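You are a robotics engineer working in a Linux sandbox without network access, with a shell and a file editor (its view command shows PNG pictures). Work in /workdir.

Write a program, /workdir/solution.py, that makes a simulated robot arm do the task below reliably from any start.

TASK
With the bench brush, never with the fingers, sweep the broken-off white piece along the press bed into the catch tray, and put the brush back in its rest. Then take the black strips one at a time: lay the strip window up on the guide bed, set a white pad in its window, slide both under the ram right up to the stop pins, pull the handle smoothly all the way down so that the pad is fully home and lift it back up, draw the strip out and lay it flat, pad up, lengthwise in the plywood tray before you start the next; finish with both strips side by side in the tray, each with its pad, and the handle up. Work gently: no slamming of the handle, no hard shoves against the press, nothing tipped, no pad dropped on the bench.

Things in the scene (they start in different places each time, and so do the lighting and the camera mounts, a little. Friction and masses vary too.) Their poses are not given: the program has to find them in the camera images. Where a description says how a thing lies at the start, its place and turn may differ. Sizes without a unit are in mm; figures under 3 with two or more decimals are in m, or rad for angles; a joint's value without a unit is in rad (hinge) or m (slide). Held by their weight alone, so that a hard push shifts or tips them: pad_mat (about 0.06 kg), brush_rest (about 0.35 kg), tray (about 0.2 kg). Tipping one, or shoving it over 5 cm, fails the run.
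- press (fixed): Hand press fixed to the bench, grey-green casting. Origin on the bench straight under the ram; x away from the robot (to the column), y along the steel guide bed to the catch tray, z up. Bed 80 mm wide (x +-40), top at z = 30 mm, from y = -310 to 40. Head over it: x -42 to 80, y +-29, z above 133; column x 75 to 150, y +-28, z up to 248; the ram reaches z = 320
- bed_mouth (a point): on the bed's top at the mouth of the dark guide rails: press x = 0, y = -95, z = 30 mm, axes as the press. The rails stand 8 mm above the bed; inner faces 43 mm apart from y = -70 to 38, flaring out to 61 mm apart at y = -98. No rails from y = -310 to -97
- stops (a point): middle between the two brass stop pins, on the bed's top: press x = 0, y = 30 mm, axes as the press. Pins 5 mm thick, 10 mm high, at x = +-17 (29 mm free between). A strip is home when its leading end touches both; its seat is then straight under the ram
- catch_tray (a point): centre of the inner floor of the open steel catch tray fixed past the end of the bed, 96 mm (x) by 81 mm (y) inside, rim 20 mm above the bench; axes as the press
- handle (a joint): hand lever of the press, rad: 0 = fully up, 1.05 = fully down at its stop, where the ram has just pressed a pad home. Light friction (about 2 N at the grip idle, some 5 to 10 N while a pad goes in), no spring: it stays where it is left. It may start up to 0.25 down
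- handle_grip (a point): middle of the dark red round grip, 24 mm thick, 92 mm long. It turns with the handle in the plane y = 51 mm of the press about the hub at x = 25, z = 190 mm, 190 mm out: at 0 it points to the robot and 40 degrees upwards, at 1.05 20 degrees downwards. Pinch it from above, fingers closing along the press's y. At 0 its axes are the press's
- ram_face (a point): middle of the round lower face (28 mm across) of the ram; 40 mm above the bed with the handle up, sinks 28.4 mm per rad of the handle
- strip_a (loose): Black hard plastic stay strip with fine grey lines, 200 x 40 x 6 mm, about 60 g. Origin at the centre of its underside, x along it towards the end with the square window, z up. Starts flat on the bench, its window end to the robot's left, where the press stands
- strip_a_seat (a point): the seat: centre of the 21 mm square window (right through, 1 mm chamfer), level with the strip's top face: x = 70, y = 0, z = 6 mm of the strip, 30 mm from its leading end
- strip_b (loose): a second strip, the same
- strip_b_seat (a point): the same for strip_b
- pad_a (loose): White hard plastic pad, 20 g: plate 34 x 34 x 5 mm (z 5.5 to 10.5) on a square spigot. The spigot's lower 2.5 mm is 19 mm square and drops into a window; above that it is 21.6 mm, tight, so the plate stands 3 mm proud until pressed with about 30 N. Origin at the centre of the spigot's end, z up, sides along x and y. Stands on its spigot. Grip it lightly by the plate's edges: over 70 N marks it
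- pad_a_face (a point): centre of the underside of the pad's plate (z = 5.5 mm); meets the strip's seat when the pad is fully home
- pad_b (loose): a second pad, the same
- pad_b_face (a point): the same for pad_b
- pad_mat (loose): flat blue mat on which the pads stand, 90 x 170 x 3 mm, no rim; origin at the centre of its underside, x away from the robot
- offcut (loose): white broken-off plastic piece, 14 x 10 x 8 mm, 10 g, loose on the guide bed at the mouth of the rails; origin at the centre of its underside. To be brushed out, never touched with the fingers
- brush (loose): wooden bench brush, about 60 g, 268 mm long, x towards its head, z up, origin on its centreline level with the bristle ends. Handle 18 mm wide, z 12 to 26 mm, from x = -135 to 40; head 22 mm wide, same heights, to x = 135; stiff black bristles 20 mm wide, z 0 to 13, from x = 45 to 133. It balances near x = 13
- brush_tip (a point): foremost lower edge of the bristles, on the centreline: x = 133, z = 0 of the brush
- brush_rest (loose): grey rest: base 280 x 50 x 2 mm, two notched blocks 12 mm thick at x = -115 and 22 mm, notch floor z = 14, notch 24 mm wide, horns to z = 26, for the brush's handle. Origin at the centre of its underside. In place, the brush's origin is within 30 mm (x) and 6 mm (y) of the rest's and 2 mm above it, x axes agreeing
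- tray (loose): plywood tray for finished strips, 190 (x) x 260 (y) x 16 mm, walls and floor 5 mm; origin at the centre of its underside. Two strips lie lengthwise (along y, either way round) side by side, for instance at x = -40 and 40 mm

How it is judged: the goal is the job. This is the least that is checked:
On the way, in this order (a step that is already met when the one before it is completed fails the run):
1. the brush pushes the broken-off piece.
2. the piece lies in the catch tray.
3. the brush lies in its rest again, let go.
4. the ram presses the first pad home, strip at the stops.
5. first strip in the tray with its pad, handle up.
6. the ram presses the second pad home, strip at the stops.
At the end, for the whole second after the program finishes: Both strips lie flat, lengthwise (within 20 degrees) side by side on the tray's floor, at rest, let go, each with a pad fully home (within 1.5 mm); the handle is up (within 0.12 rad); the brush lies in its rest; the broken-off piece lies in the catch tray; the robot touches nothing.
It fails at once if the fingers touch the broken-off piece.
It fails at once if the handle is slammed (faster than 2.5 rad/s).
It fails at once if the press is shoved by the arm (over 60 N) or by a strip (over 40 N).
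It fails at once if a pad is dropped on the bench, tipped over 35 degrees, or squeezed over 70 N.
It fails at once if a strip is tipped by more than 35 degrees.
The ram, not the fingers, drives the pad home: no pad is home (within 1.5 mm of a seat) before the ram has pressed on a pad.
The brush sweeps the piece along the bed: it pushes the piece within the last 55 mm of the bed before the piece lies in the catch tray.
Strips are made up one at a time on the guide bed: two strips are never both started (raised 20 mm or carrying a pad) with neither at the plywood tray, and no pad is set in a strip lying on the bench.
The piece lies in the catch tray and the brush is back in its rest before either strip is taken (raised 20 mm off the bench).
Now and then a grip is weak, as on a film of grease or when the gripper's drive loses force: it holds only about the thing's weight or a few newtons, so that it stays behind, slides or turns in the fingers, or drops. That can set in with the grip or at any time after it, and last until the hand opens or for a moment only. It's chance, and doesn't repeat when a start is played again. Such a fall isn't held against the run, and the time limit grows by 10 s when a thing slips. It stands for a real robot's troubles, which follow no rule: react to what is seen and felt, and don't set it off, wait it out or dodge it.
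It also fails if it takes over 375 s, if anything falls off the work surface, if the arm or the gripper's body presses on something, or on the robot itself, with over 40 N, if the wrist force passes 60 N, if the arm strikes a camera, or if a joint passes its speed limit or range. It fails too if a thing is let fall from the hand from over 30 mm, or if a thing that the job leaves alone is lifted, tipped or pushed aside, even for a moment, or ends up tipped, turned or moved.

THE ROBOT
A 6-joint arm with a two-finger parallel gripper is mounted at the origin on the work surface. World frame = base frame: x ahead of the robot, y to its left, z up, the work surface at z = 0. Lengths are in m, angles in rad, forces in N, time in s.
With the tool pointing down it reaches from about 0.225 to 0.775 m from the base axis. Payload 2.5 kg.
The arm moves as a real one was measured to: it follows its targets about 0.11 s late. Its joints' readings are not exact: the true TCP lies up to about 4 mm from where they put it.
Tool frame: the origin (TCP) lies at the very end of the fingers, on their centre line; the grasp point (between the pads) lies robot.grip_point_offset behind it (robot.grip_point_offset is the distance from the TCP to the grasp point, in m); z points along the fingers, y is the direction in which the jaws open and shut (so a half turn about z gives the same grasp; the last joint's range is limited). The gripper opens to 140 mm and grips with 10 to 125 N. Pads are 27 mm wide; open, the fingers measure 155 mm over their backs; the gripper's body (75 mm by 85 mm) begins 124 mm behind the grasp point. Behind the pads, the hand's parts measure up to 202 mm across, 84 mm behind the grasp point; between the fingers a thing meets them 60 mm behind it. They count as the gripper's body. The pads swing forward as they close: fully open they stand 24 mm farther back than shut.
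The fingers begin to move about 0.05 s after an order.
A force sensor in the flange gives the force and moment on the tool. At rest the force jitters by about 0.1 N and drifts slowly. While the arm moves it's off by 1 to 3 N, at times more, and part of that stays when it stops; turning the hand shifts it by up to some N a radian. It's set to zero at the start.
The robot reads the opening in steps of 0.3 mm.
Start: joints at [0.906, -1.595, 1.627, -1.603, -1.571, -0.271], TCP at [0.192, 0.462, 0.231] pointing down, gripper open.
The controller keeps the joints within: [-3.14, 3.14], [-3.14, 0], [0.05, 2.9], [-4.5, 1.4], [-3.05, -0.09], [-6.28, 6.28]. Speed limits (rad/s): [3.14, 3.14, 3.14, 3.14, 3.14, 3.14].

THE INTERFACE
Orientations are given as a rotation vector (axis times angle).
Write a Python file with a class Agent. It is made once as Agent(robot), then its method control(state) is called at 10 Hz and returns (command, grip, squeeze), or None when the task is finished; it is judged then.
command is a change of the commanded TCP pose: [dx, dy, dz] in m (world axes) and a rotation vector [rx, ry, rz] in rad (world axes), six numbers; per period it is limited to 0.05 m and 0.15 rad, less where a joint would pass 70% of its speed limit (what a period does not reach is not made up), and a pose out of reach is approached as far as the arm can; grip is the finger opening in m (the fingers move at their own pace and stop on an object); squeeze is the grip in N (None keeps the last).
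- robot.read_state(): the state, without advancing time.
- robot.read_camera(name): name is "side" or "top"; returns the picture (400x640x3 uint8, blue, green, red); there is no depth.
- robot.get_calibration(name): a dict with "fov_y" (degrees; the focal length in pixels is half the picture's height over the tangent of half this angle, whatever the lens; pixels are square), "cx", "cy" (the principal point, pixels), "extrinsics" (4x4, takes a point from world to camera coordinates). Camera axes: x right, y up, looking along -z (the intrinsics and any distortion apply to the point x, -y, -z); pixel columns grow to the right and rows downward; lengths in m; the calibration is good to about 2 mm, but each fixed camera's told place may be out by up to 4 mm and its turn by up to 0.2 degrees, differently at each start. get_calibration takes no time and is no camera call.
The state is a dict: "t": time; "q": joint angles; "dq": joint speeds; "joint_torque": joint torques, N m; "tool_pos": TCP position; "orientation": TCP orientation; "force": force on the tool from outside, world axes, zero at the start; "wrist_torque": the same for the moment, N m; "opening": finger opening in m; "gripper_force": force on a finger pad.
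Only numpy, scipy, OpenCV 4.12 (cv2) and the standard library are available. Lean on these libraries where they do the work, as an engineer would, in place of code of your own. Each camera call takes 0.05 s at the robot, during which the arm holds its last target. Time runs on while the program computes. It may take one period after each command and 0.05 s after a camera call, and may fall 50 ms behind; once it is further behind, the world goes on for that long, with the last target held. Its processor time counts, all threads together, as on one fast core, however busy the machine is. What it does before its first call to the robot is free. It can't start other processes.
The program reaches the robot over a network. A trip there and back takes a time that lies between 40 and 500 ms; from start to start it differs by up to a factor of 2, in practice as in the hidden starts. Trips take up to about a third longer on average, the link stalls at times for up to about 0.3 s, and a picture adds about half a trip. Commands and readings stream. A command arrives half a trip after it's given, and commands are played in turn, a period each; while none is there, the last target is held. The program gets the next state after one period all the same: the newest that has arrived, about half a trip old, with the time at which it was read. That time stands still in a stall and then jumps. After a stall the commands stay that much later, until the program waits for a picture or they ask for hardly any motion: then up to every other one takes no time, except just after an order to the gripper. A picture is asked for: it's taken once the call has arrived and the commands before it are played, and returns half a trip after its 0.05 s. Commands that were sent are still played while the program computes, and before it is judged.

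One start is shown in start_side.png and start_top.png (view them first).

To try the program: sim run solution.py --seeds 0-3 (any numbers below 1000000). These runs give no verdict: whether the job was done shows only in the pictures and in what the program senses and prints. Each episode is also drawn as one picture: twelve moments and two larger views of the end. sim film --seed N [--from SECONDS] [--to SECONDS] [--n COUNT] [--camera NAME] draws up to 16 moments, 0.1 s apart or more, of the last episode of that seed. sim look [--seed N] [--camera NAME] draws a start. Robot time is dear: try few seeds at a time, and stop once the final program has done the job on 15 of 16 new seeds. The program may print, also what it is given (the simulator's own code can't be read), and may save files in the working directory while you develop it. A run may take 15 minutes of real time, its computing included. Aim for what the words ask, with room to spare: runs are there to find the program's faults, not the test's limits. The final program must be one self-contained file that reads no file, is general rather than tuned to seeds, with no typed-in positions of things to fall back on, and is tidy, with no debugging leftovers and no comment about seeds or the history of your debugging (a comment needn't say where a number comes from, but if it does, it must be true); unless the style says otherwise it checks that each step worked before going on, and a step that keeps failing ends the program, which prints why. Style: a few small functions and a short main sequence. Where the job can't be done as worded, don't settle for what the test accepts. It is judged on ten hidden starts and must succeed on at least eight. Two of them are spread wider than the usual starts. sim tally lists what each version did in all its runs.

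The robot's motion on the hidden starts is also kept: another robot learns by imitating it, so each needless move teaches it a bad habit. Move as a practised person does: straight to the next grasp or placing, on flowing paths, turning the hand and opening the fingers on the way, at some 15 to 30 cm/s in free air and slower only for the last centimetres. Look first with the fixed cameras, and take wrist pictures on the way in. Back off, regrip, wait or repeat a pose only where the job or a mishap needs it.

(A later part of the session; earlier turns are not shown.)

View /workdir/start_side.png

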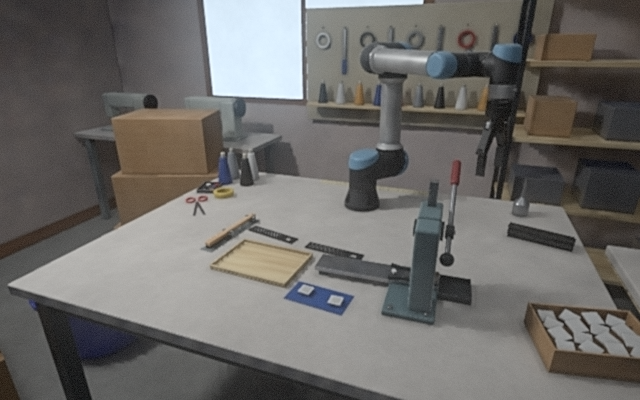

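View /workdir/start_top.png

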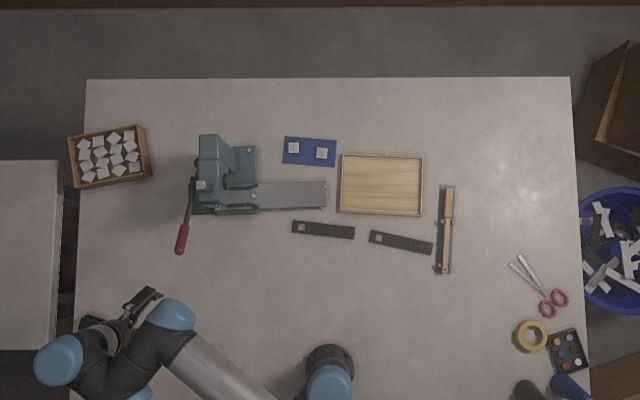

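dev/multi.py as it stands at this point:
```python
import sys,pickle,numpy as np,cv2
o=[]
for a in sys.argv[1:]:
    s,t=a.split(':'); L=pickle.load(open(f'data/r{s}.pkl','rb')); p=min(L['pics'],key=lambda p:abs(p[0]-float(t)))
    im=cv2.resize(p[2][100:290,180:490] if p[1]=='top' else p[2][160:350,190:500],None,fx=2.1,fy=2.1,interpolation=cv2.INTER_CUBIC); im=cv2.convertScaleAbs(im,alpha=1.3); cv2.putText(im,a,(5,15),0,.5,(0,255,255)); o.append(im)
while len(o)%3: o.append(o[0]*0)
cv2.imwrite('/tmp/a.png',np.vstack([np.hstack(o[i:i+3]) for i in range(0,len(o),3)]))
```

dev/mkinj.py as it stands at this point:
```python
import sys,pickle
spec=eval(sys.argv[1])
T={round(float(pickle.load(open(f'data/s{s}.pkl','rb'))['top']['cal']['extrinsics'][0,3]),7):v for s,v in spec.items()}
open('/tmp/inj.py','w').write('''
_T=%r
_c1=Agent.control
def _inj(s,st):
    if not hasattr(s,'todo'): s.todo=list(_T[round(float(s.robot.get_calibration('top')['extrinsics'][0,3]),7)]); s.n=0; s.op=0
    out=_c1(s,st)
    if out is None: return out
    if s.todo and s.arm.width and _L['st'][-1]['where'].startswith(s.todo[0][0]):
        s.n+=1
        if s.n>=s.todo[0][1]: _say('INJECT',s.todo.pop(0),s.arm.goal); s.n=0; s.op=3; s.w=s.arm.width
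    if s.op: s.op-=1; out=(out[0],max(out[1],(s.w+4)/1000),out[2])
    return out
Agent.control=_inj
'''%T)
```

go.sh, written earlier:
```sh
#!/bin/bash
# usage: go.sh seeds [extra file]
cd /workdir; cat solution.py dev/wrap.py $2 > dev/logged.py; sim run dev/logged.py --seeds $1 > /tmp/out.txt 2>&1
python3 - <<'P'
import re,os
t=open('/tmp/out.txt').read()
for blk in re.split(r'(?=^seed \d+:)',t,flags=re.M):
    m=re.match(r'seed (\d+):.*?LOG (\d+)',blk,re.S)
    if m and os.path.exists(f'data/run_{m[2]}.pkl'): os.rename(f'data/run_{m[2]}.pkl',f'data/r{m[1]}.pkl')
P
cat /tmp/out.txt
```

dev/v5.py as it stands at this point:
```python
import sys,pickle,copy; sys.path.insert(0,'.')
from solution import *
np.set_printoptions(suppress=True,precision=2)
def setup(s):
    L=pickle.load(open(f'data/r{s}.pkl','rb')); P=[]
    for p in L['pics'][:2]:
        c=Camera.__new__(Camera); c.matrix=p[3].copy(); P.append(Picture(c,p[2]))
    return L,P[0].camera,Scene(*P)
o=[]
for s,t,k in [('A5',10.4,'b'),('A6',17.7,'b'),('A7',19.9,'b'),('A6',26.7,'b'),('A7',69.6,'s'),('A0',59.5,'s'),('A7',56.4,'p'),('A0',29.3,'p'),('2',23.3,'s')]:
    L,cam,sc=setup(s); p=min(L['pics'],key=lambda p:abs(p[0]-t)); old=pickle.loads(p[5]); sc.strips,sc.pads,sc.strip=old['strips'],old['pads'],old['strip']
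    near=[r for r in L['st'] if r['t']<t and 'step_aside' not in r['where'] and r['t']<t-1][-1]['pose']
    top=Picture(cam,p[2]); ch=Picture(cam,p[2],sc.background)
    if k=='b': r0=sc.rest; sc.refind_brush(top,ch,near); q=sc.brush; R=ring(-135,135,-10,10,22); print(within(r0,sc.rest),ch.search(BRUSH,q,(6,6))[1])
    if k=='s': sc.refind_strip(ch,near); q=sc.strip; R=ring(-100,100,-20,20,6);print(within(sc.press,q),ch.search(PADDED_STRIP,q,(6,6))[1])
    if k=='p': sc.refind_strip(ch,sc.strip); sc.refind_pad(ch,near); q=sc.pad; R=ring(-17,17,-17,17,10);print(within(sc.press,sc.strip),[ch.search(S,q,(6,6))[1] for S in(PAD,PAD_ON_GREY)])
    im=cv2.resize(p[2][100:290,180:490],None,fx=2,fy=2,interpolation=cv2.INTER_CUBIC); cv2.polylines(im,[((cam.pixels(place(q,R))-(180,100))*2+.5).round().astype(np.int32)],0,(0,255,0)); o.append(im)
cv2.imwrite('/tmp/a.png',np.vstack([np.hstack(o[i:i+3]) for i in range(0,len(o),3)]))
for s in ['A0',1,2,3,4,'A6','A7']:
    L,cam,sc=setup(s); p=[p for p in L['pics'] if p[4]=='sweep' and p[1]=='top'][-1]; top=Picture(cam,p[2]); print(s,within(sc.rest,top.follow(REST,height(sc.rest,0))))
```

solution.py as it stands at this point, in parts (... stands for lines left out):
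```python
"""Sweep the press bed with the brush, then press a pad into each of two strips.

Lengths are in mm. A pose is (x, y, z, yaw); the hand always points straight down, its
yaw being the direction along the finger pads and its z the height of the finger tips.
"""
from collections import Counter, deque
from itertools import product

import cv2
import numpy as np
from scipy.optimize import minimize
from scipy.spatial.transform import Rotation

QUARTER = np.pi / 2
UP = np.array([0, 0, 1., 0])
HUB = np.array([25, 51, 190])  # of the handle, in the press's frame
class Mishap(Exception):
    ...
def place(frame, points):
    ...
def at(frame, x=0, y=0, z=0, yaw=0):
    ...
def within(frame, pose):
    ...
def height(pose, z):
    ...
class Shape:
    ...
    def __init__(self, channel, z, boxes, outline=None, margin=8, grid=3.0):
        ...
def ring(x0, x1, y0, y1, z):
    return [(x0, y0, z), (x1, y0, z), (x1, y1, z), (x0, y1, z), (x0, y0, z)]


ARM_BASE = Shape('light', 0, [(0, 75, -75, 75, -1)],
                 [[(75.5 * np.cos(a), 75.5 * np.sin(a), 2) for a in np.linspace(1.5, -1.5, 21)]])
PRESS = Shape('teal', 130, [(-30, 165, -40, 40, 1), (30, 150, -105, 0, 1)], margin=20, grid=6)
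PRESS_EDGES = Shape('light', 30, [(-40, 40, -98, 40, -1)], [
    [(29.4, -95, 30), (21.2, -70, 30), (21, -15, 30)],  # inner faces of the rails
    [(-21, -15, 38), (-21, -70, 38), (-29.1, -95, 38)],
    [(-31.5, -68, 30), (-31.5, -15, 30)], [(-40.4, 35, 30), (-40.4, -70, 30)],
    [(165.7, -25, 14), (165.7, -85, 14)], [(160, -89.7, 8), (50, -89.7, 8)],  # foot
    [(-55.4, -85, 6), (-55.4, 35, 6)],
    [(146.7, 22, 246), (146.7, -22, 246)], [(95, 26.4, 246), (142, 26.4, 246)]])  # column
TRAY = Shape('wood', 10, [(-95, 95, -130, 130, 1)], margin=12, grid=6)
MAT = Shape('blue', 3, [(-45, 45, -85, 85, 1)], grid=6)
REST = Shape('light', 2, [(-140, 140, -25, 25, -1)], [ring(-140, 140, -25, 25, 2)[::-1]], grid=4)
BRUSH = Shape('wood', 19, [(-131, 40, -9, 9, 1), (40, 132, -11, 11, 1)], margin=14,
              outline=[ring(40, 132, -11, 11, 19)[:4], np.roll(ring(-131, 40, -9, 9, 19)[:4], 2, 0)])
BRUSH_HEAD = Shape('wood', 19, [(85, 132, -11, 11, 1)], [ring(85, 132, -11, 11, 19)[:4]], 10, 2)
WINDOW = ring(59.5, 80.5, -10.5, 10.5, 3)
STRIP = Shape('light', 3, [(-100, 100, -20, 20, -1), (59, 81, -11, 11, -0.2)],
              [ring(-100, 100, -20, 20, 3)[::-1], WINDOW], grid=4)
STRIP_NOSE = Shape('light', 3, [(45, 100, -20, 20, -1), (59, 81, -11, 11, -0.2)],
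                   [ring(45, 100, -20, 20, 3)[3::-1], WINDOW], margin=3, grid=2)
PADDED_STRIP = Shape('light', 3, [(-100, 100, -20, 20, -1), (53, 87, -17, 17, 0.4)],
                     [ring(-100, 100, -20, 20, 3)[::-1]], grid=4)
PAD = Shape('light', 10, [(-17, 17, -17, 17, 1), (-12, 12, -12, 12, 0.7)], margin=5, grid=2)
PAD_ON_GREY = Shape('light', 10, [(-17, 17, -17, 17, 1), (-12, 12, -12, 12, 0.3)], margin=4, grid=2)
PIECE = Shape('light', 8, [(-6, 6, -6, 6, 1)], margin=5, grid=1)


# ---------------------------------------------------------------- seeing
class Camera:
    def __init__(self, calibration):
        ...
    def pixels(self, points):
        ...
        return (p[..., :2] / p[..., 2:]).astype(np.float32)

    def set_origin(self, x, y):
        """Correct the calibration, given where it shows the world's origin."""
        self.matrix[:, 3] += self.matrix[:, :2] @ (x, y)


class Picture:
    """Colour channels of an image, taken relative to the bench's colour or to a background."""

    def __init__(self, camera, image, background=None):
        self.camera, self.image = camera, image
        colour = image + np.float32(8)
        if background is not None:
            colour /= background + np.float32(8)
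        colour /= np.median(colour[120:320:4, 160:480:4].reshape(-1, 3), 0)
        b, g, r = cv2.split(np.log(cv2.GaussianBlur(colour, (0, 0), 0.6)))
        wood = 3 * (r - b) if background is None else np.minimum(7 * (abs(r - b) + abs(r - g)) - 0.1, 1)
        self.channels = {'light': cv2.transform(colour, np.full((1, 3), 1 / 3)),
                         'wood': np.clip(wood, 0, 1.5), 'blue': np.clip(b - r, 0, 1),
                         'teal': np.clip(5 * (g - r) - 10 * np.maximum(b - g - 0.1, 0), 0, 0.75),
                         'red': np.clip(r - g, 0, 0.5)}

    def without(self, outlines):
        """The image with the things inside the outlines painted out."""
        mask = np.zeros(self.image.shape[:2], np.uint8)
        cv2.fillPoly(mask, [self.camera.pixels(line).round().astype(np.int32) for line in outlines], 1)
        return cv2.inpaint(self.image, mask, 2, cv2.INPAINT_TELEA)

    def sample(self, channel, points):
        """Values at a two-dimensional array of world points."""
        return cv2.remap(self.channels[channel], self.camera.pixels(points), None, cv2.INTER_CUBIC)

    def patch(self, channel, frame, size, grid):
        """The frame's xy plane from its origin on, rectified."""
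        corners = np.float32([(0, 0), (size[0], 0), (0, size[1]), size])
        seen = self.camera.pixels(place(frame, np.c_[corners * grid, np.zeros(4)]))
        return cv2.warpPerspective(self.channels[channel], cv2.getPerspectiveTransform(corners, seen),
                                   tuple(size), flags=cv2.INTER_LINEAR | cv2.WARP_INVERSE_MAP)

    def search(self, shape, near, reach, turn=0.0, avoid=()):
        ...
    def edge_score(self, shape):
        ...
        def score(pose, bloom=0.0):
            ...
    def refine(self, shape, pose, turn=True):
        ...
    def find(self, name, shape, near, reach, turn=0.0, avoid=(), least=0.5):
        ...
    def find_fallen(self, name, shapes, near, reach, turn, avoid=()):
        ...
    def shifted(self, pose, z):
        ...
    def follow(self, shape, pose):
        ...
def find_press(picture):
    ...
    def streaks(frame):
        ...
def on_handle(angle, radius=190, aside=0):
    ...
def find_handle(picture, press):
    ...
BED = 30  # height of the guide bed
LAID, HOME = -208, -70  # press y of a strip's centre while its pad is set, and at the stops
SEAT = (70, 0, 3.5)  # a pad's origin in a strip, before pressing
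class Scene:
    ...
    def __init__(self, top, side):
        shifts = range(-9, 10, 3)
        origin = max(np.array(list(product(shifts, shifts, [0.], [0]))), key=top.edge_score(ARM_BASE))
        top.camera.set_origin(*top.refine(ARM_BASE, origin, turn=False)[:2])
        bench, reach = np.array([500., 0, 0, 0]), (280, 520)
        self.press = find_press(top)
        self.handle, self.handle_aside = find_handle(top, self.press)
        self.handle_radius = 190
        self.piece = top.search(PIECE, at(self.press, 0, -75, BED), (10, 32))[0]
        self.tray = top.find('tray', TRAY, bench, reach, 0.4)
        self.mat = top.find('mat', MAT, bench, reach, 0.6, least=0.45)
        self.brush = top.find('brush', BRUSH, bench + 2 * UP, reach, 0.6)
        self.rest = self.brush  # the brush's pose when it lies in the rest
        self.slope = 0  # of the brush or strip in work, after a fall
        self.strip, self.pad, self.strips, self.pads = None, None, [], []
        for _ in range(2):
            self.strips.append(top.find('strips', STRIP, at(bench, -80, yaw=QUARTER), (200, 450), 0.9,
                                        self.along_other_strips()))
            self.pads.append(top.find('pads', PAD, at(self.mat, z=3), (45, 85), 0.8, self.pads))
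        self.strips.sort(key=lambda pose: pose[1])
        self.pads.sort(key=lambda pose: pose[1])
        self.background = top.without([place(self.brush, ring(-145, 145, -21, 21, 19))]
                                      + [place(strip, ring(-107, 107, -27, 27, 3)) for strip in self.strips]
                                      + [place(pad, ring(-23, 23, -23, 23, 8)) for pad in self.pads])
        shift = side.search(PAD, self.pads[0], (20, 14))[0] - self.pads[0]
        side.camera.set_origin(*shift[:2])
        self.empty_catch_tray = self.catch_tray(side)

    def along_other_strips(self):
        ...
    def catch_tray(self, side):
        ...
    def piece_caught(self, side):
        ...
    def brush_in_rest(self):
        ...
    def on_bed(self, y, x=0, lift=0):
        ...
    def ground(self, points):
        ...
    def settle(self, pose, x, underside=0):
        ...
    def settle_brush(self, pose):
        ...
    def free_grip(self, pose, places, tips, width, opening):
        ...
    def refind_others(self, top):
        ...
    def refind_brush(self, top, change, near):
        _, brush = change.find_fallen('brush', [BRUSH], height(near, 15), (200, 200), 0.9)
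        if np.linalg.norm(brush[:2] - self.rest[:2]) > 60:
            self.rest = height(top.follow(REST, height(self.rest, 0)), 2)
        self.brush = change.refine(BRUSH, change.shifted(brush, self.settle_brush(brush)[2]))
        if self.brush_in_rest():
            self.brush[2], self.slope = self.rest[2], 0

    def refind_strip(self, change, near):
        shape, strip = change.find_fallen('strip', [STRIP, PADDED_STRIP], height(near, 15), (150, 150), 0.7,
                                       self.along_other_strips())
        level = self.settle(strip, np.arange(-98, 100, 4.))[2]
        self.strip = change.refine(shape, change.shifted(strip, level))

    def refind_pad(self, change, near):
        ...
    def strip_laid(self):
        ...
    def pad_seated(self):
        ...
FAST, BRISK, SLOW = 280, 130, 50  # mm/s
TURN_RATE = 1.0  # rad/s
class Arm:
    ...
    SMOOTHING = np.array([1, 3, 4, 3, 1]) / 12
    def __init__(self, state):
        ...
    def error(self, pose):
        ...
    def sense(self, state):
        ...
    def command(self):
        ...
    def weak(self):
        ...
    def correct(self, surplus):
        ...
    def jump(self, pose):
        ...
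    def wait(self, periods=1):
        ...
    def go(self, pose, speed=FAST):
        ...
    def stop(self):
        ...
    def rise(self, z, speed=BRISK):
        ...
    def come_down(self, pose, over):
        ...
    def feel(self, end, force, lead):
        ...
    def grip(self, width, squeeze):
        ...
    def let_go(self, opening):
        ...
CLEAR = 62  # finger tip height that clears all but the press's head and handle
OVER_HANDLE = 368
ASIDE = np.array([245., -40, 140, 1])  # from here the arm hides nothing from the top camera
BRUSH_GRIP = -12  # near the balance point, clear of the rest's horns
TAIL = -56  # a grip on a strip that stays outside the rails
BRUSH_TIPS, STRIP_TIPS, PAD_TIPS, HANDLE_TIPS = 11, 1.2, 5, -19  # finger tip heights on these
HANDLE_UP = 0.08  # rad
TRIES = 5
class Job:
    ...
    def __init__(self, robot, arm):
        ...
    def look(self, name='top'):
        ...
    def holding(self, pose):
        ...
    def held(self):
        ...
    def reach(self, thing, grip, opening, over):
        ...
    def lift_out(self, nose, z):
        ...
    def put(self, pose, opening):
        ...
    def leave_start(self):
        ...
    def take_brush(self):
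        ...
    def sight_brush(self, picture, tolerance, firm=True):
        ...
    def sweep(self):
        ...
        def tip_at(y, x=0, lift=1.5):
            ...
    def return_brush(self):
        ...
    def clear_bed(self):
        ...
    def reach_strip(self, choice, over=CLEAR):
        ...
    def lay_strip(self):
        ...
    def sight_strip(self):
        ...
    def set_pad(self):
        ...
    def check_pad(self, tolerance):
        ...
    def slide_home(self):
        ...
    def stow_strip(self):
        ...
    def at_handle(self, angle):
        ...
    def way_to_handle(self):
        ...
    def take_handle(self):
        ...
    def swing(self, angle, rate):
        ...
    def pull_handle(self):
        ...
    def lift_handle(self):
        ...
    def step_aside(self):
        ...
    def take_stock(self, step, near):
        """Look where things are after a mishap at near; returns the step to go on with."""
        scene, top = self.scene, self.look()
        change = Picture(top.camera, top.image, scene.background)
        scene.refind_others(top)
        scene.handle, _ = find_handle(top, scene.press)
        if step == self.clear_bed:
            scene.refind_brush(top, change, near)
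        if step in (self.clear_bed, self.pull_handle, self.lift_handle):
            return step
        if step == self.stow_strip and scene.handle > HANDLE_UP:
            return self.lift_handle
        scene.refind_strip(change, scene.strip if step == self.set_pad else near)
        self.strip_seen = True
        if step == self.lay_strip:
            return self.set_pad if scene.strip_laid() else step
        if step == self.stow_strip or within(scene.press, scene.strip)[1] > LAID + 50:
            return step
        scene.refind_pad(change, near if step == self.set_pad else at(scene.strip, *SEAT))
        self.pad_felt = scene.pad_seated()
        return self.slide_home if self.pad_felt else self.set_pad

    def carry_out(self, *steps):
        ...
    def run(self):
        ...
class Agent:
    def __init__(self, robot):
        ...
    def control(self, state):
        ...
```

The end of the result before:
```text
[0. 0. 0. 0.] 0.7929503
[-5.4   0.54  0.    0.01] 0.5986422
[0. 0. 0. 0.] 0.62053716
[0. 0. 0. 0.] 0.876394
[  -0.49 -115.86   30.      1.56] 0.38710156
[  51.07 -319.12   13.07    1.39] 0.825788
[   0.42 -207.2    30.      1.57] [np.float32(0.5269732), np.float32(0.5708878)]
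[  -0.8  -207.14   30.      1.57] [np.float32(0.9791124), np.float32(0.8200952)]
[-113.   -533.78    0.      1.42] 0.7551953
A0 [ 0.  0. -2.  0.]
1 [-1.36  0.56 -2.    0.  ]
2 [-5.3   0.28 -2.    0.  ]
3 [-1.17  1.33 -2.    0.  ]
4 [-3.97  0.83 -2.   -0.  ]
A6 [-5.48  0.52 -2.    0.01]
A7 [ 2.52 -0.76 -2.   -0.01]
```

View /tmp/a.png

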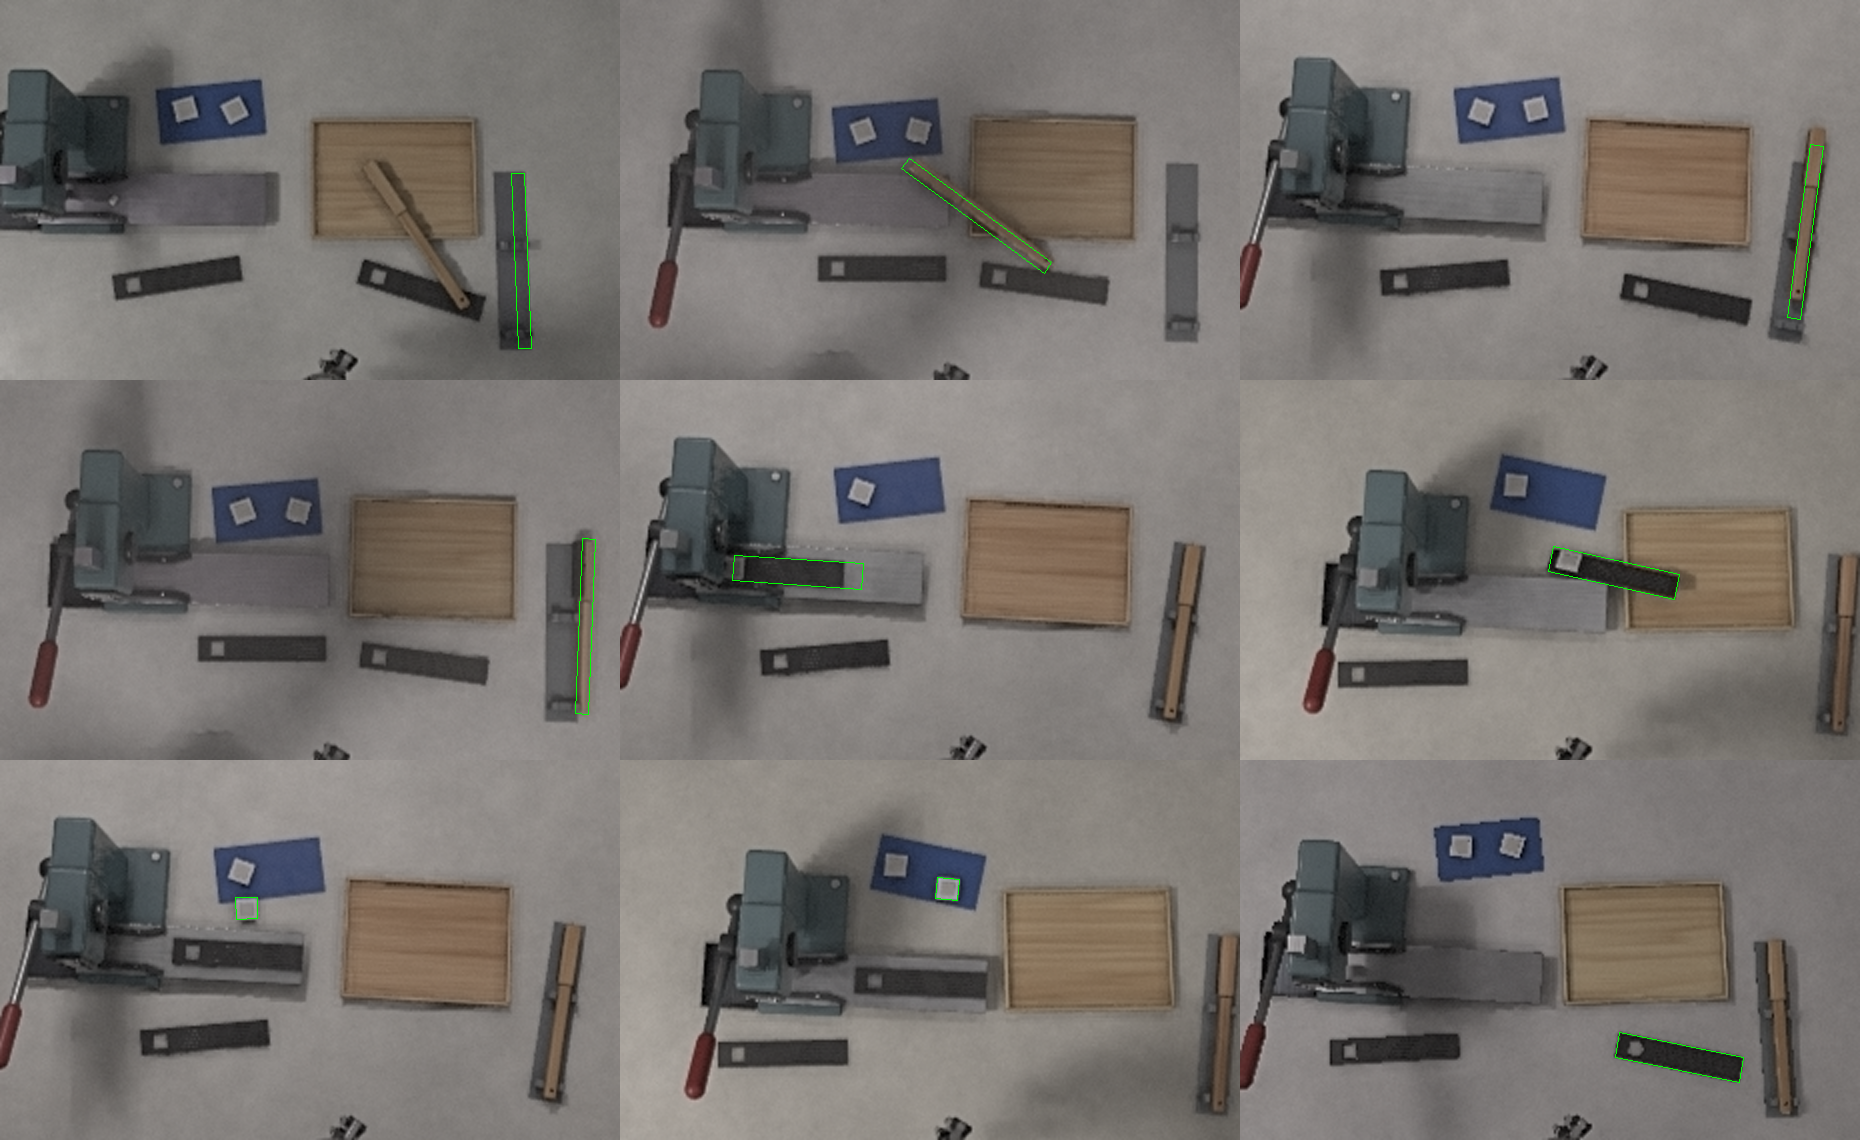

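```bash
cd /workdir; python3 - <<'E'
s=open('solution.py').read()
def rep(a,b):
    global s
    assert a in s,a
    s=s.replace(a,b)
a=s.index("class Picture:");b=s.index("    def sample(")
s=s[:a]+'''class Picture:
    """Colour channels of an image, relative to the colour of the bench."""

    def __init__(self, camera, image):
        self.camera, self.image = camera, image
        colour = image + np.float32(8)
        colour /= np.median(colour[120:320:4, 160:480:4].reshape(-1, 3), 0)
        b, g, r = cv2.split(np.log(cv2.GaussianBlur(colour, (0, 0), 0.6)))
        self.channels = {'light': cv2.transform(colour, np.full((1, 3), 1 / 3)),
                         'wood': np.clip(3 * (r - b), 0, 1.5), 'blue': np.clip(b - r, 0, 1),
                         'teal': np.clip(5 * (g - r) - 10 * np.maximum(b - g - 0.1, 0), 0, 0.75),
                         'red': np.clip(r - g, 0, 0.5)}

    def without(self, outlines):
        """The picture with the things inside the outlines painted out."""
        mask = np.zeros(self.image.shape[:2], np.uint8)
        cv2.fillPoly(mask, [self.camera.pixels(line).round().astype(np.int32) for line in outlines], 1)
        return Picture(self.camera, cv2.inpaint(self.image, mask, 2, cv2.INPAINT_TELEA))

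    def against(self, background):
        """The picture with only what differs from a background left to see."""
        now, before, change = self.channels, background.channels, copy(self)
        tint = 2.3 * abs(now['wood'] - before['wood']) + 7 * abs(now['red'] - before['red']) - 0.1
        change.channels = {'light': now['light'] / before['light'],
                           'wood': np.clip(np.minimum(tint, 2 * now['wood']), 0, 0.6)}
        return change

'''+s[b:]
rep("from itertools","from copy import copy\nfrom itertools")
rep("Picture(top.camera, top.image, scene.background)","top.against(scene.background)")
rep("ring(-145, 145, -21, 21, 19)","ring(-150, 150, -26, 26, 19)")
rep("                     [ring(-100, 100, -20, 20, 3)[::-1]], grid=4)\nPAD","                     [[(50, -20, 3), (-100, -20, 3), (-100, 20, 3), (50, 20, 3)]], grid=4)\nPAD")
rep("""    def refind_strip(self, change, near):
        shape, strip = change.find_fallen('strip', [STRIP, PADDED_STRIP], height""","""    def refind_strip(self, change, near, shapes):
        shape, strip = change.find_fallen('strip', shapes, height""")
rep("""        scene.refind_strip(change, scene.strip if step == self.set_pad else near)
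""","""        if step == self.set_pad:
            scene.refind_strip(change, scene.strip, [STRIP, PADDED_STRIP])
        else:
            scene.refind_strip(change, near, [STRIP if step == self.lay_strip else PADDED_STRIP])
""")
open('solution.py','w').write(s)
E
sed -i 's/ch=Picture(cam,p\[2\],sc.background)/ch=top.against(sc.background)/; s/sc.refind_strip(ch,near)/sc.refind_strip(ch,near,[STRIP if s=="2" else PADDED_STRIP])/; s/sc.refind_strip(ch,sc.strip)/sc.refind_strip(ch,sc.strip,[STRIP,PADDED_STRIP])/' dev/v5.py; python3 dev/v5.py | head -9; cp /tmp/a.png /tmp/b.png; python3 dev/multi.py 2:0 2:23.3 2:31.6 2:54.6 2:66.3 2:91
```

View /tmp/b.png

View /tmp/a.png

```text
[ 1.02  1.18  0.   -0.  ] 0.48553497
[-5.4   0.54  0.    0.01] 0.6386093
[0. 0. 0. 0.] 0.7021335
[0. 0. 0. 0.] 0.8702264
[ -0.13 -84.78  30.     1.56] 0.8580691
[  50.72 -321.69   13.52    1.38] 0.845678
[   0.42 -207.2    30.      1.57] [np.float32(0.534646), np.float32(0.5778977)]
[  -0.8  -207.14   30.      1.57] [np.float32(0.9765843), np.float32(0.82636523)]
[-113.   -533.78    0.      1.42] 0.75524926
```

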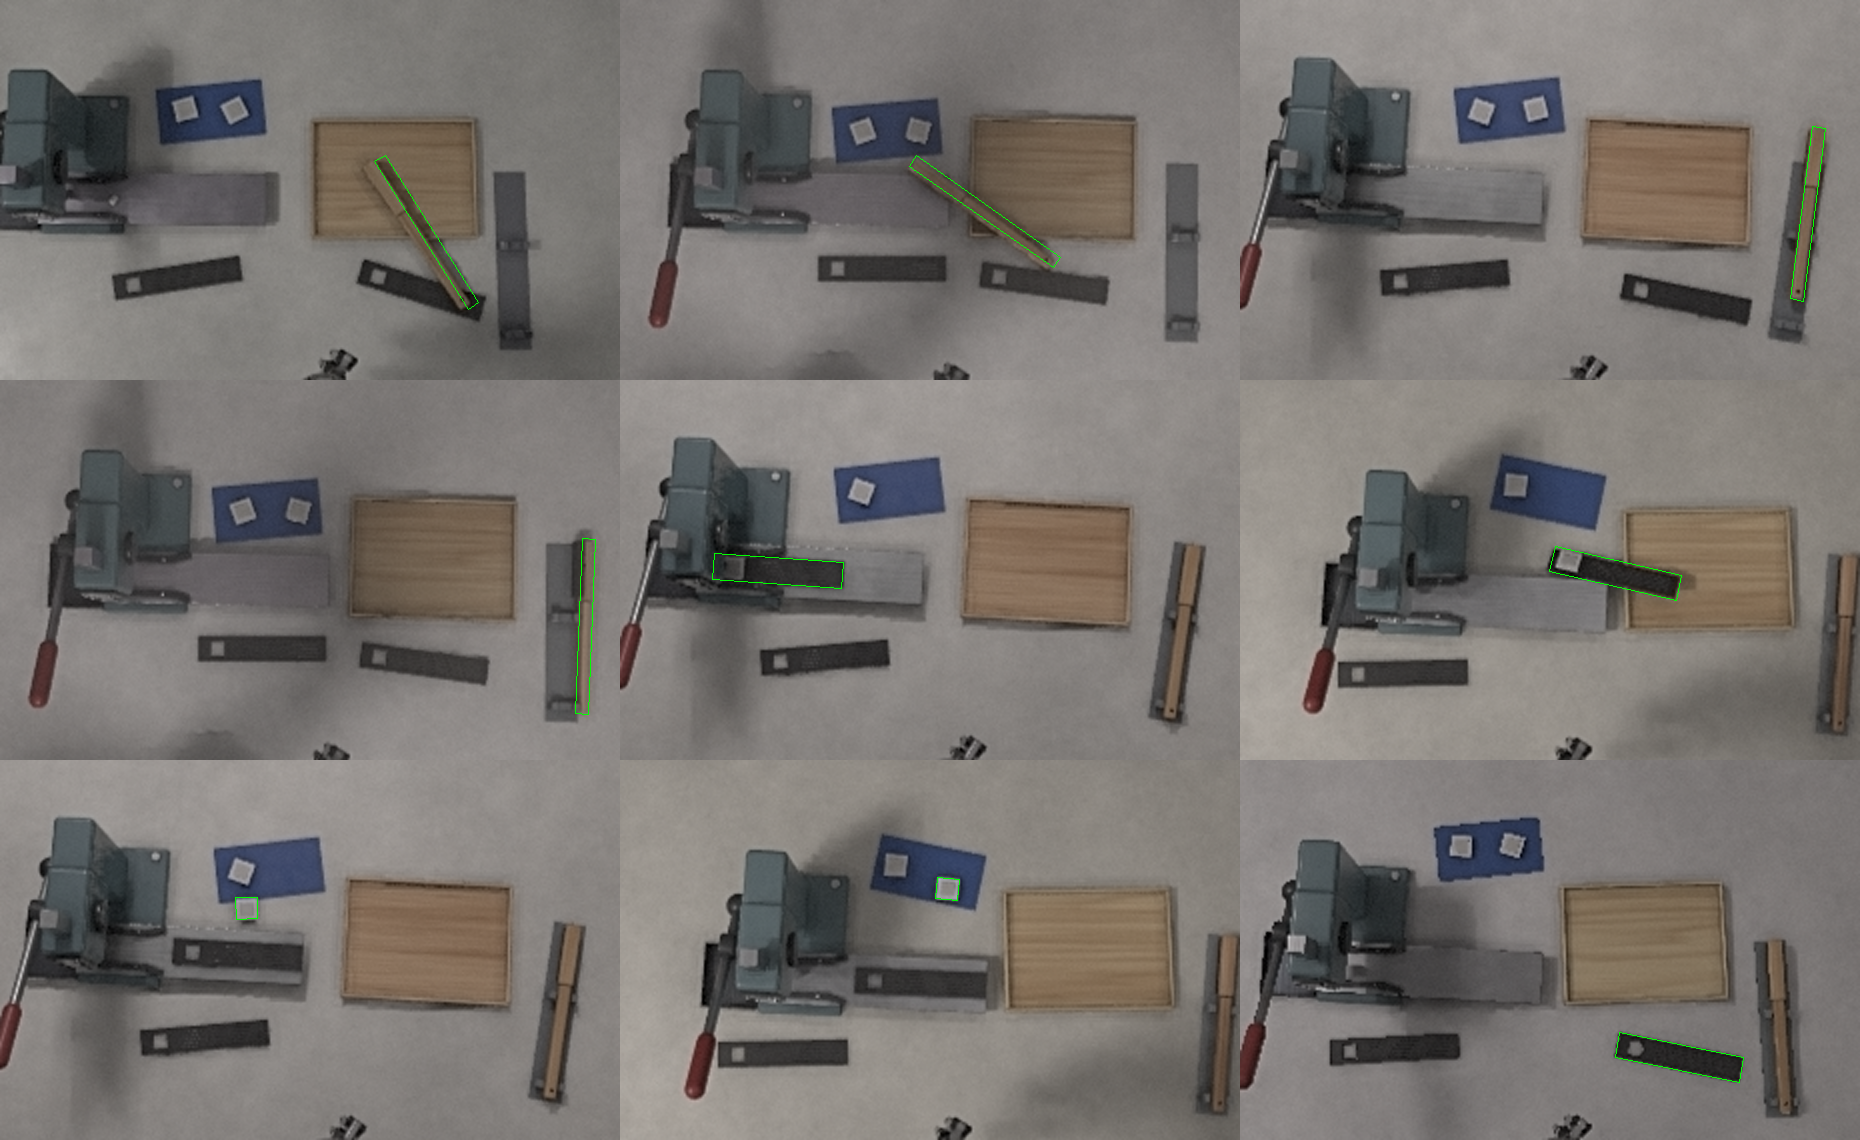

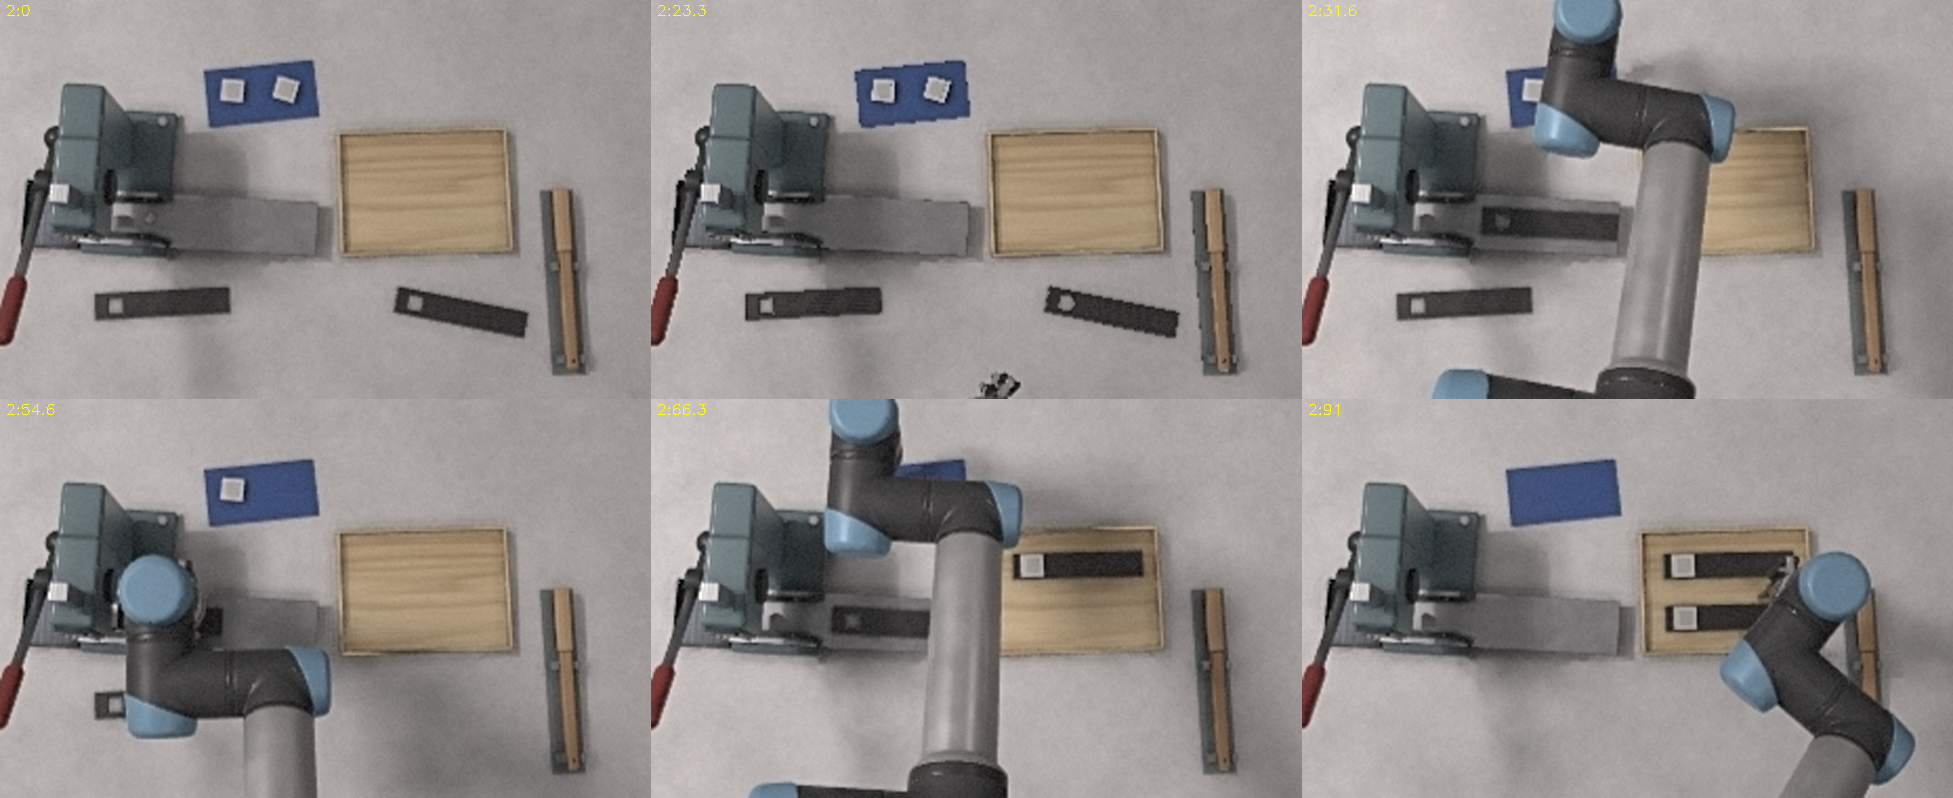

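```bash
cd /workdir; python3 dev/mkinj.py "{8:[('clear_bed/sweep',11)],9:[('clear_bed/sweep',13)],10:[('clear_bed/sweep',15)],11:[('clear_bed/sweep',17)],12:[('clear_bed/sweep',16)],13:[('clear_bed/sweep',14)],14:[('clear_bed/sweep',19)]}"; cat >> /tmp/inj.py <<'E'
def _ts(s,step,near): s.look(); raise Mishap('stop')
Job.take_stock=_ts
E
dev/go.sh 8-14 /tmp/inj.py | grep -e seed -e WEAK -e INJ; for s in 8 9 10 11 12 13 14; do cp data/r$s.pkl data/rB$s.pkl; done
cat > dev/v6.py <<'E'
exec(open('dev/v5.py').read().split("o=[]")[0])
o=[]
for s,t in [('A5',10.4),('A6',17.7),('A7',19.9)]+[('B%d'%i,99) for i in range(8,15)]:
    L,cam,sc=setup(s); p=min(L['pics'],key=lambda p:abs(p[0]-t)); t=p[0]
    near=[r for r in L['st'] if 'step_aside' not in r['where'] and r['t']<t-1][-1]['pose']
    top=Picture(cam,p[2]); ch=top.against(sc.background)
    try: sc.refind_brush(top,ch,near)
    except Mishap as e: print(e)
    q=sc.brush; R=ring(-135,135,-10,10,22); print(s,q,sc.slope,ch.search(BRUSH,q,(6,6))[1])
    for im in (p[2],cv2.cvtColor((ch.channels['wood']*250+60).clip(0,255).astype(np.uint8),8)):
        im=cv2.resize(im[130:280,290:490],None,fx=2.4,fy=2.4,interpolation=cv2.INTER_CUBIC); cv2.polylines(im,[((cam.pixels(place(q,R))-(290,130))*2.4+.7).round().astype(np.int32)],0,(0,255,0)); o.append(im)
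cv2.imwrite('/tmp/a.png',np.vstack([np.hstack(o[i:i+4]) for i in range(0,len(o),4)]))
E
python3 dev/v6.py
```

View /tmp/a.png

```text
seed 8: ran (10.9 s, 0.55 s of it while the program computed)
    6.1   WEAK 2.5889691710472107 clear_bed/take_brush/lift_out/rise/go
seed 9: ran (12.25 s, 0.56 s of it while the program computed)
    7.9 INJECT ('clear_bed/sweep', 13) [ 475.98 -247.56   57.      0.8 ]
    8.2   WEAK 0.0 clear_bed/sweep/go
seed 10: ran (12.97 s, 0.57 s of it while the program computed)
    8.4 INJECT ('clear_bed/sweep', 15) [ 538.39 -155.32   57.      1.06]
    8.7   WEAK 0.0 clear_bed/sweep/go
seed 11: ran (12.31 s, 0.56 s of it while the program computed)
    8.2 INJECT ('clear_bed/sweep', 17) [ 482.39 -133.11   57.      1.04]
    8.5   WEAK 0.0 clear_bed/sweep/go
seed 12: ran (12.53 s, 0.53 s of it while the program computed)
    8.2 INJECT ('clear_bed/sweep', 16) [ 540.23 -123.22   57.      1.15]
    8.5   WEAK 0.0 clear_bed/sweep/go
seed 13: ran (10.6 s, 0.57 s of it while the program computed)
    6.0   WEAK 1.631616298109293 clear_bed/take_brush/lift_out/rise/go
seed 14: ran (12.42 s, 0.53 s of it while the program computed)
    8.1 INJECT ('clear_bed/sweep', 19) [ 559.28 -106.54   57.      1.52]
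    8.3   WEAK 0.0 clear_bed/sweep/stop
seed 8 drawn, picture: /workdir/pics/film_55_8.png
seed 9 drawn, picture: /workdir/pics/film_55_9.png
seed 10 drawn, picture: /workdir/pics/film_55_10.png
seed 11 drawn, picture: /workdir/pics/film_55_11.png
seed 12 drawn, picture: /workdir/pics/film_55_12.png
seed 13 drawn, picture: /workdir/pics/film_55_13.png
seed 14 drawn, picture: /workdir/pics/film_55_14.png
A5 [ 460.73 -222.36    4.16    0.54] 0.017857142857142856 0.48553497
A6 [ 510.35 -122.54   16.39    0.96] 0.203125 0.6386093
A7 [ 514.26 -408.5     2.     -0.13] 0.0 0.7021335
B8 [ 493.97 -405.94    2.     -0.11] 0 0.7027459
B9 [ 472.19 -306.28    4.02    0.45] 0.020833333333333332 0.57088286
B10 [ 527.77 -209.43    4.38    0.72] 0.013157894736842105 0.46365172
B11 [ 472.42 -188.34    3.82    0.82] 0.025 0.58201575
B12 [ 518.19 -164.29    4.05    0.87] 0.1206896551724138 0.707153
B13 [ 491.07 -392.38    2.      0.07] 0 0.6744702
B14 [ 546.56 -144.76   15.78    1.13] 0.1712962962962963 0.6481409
```

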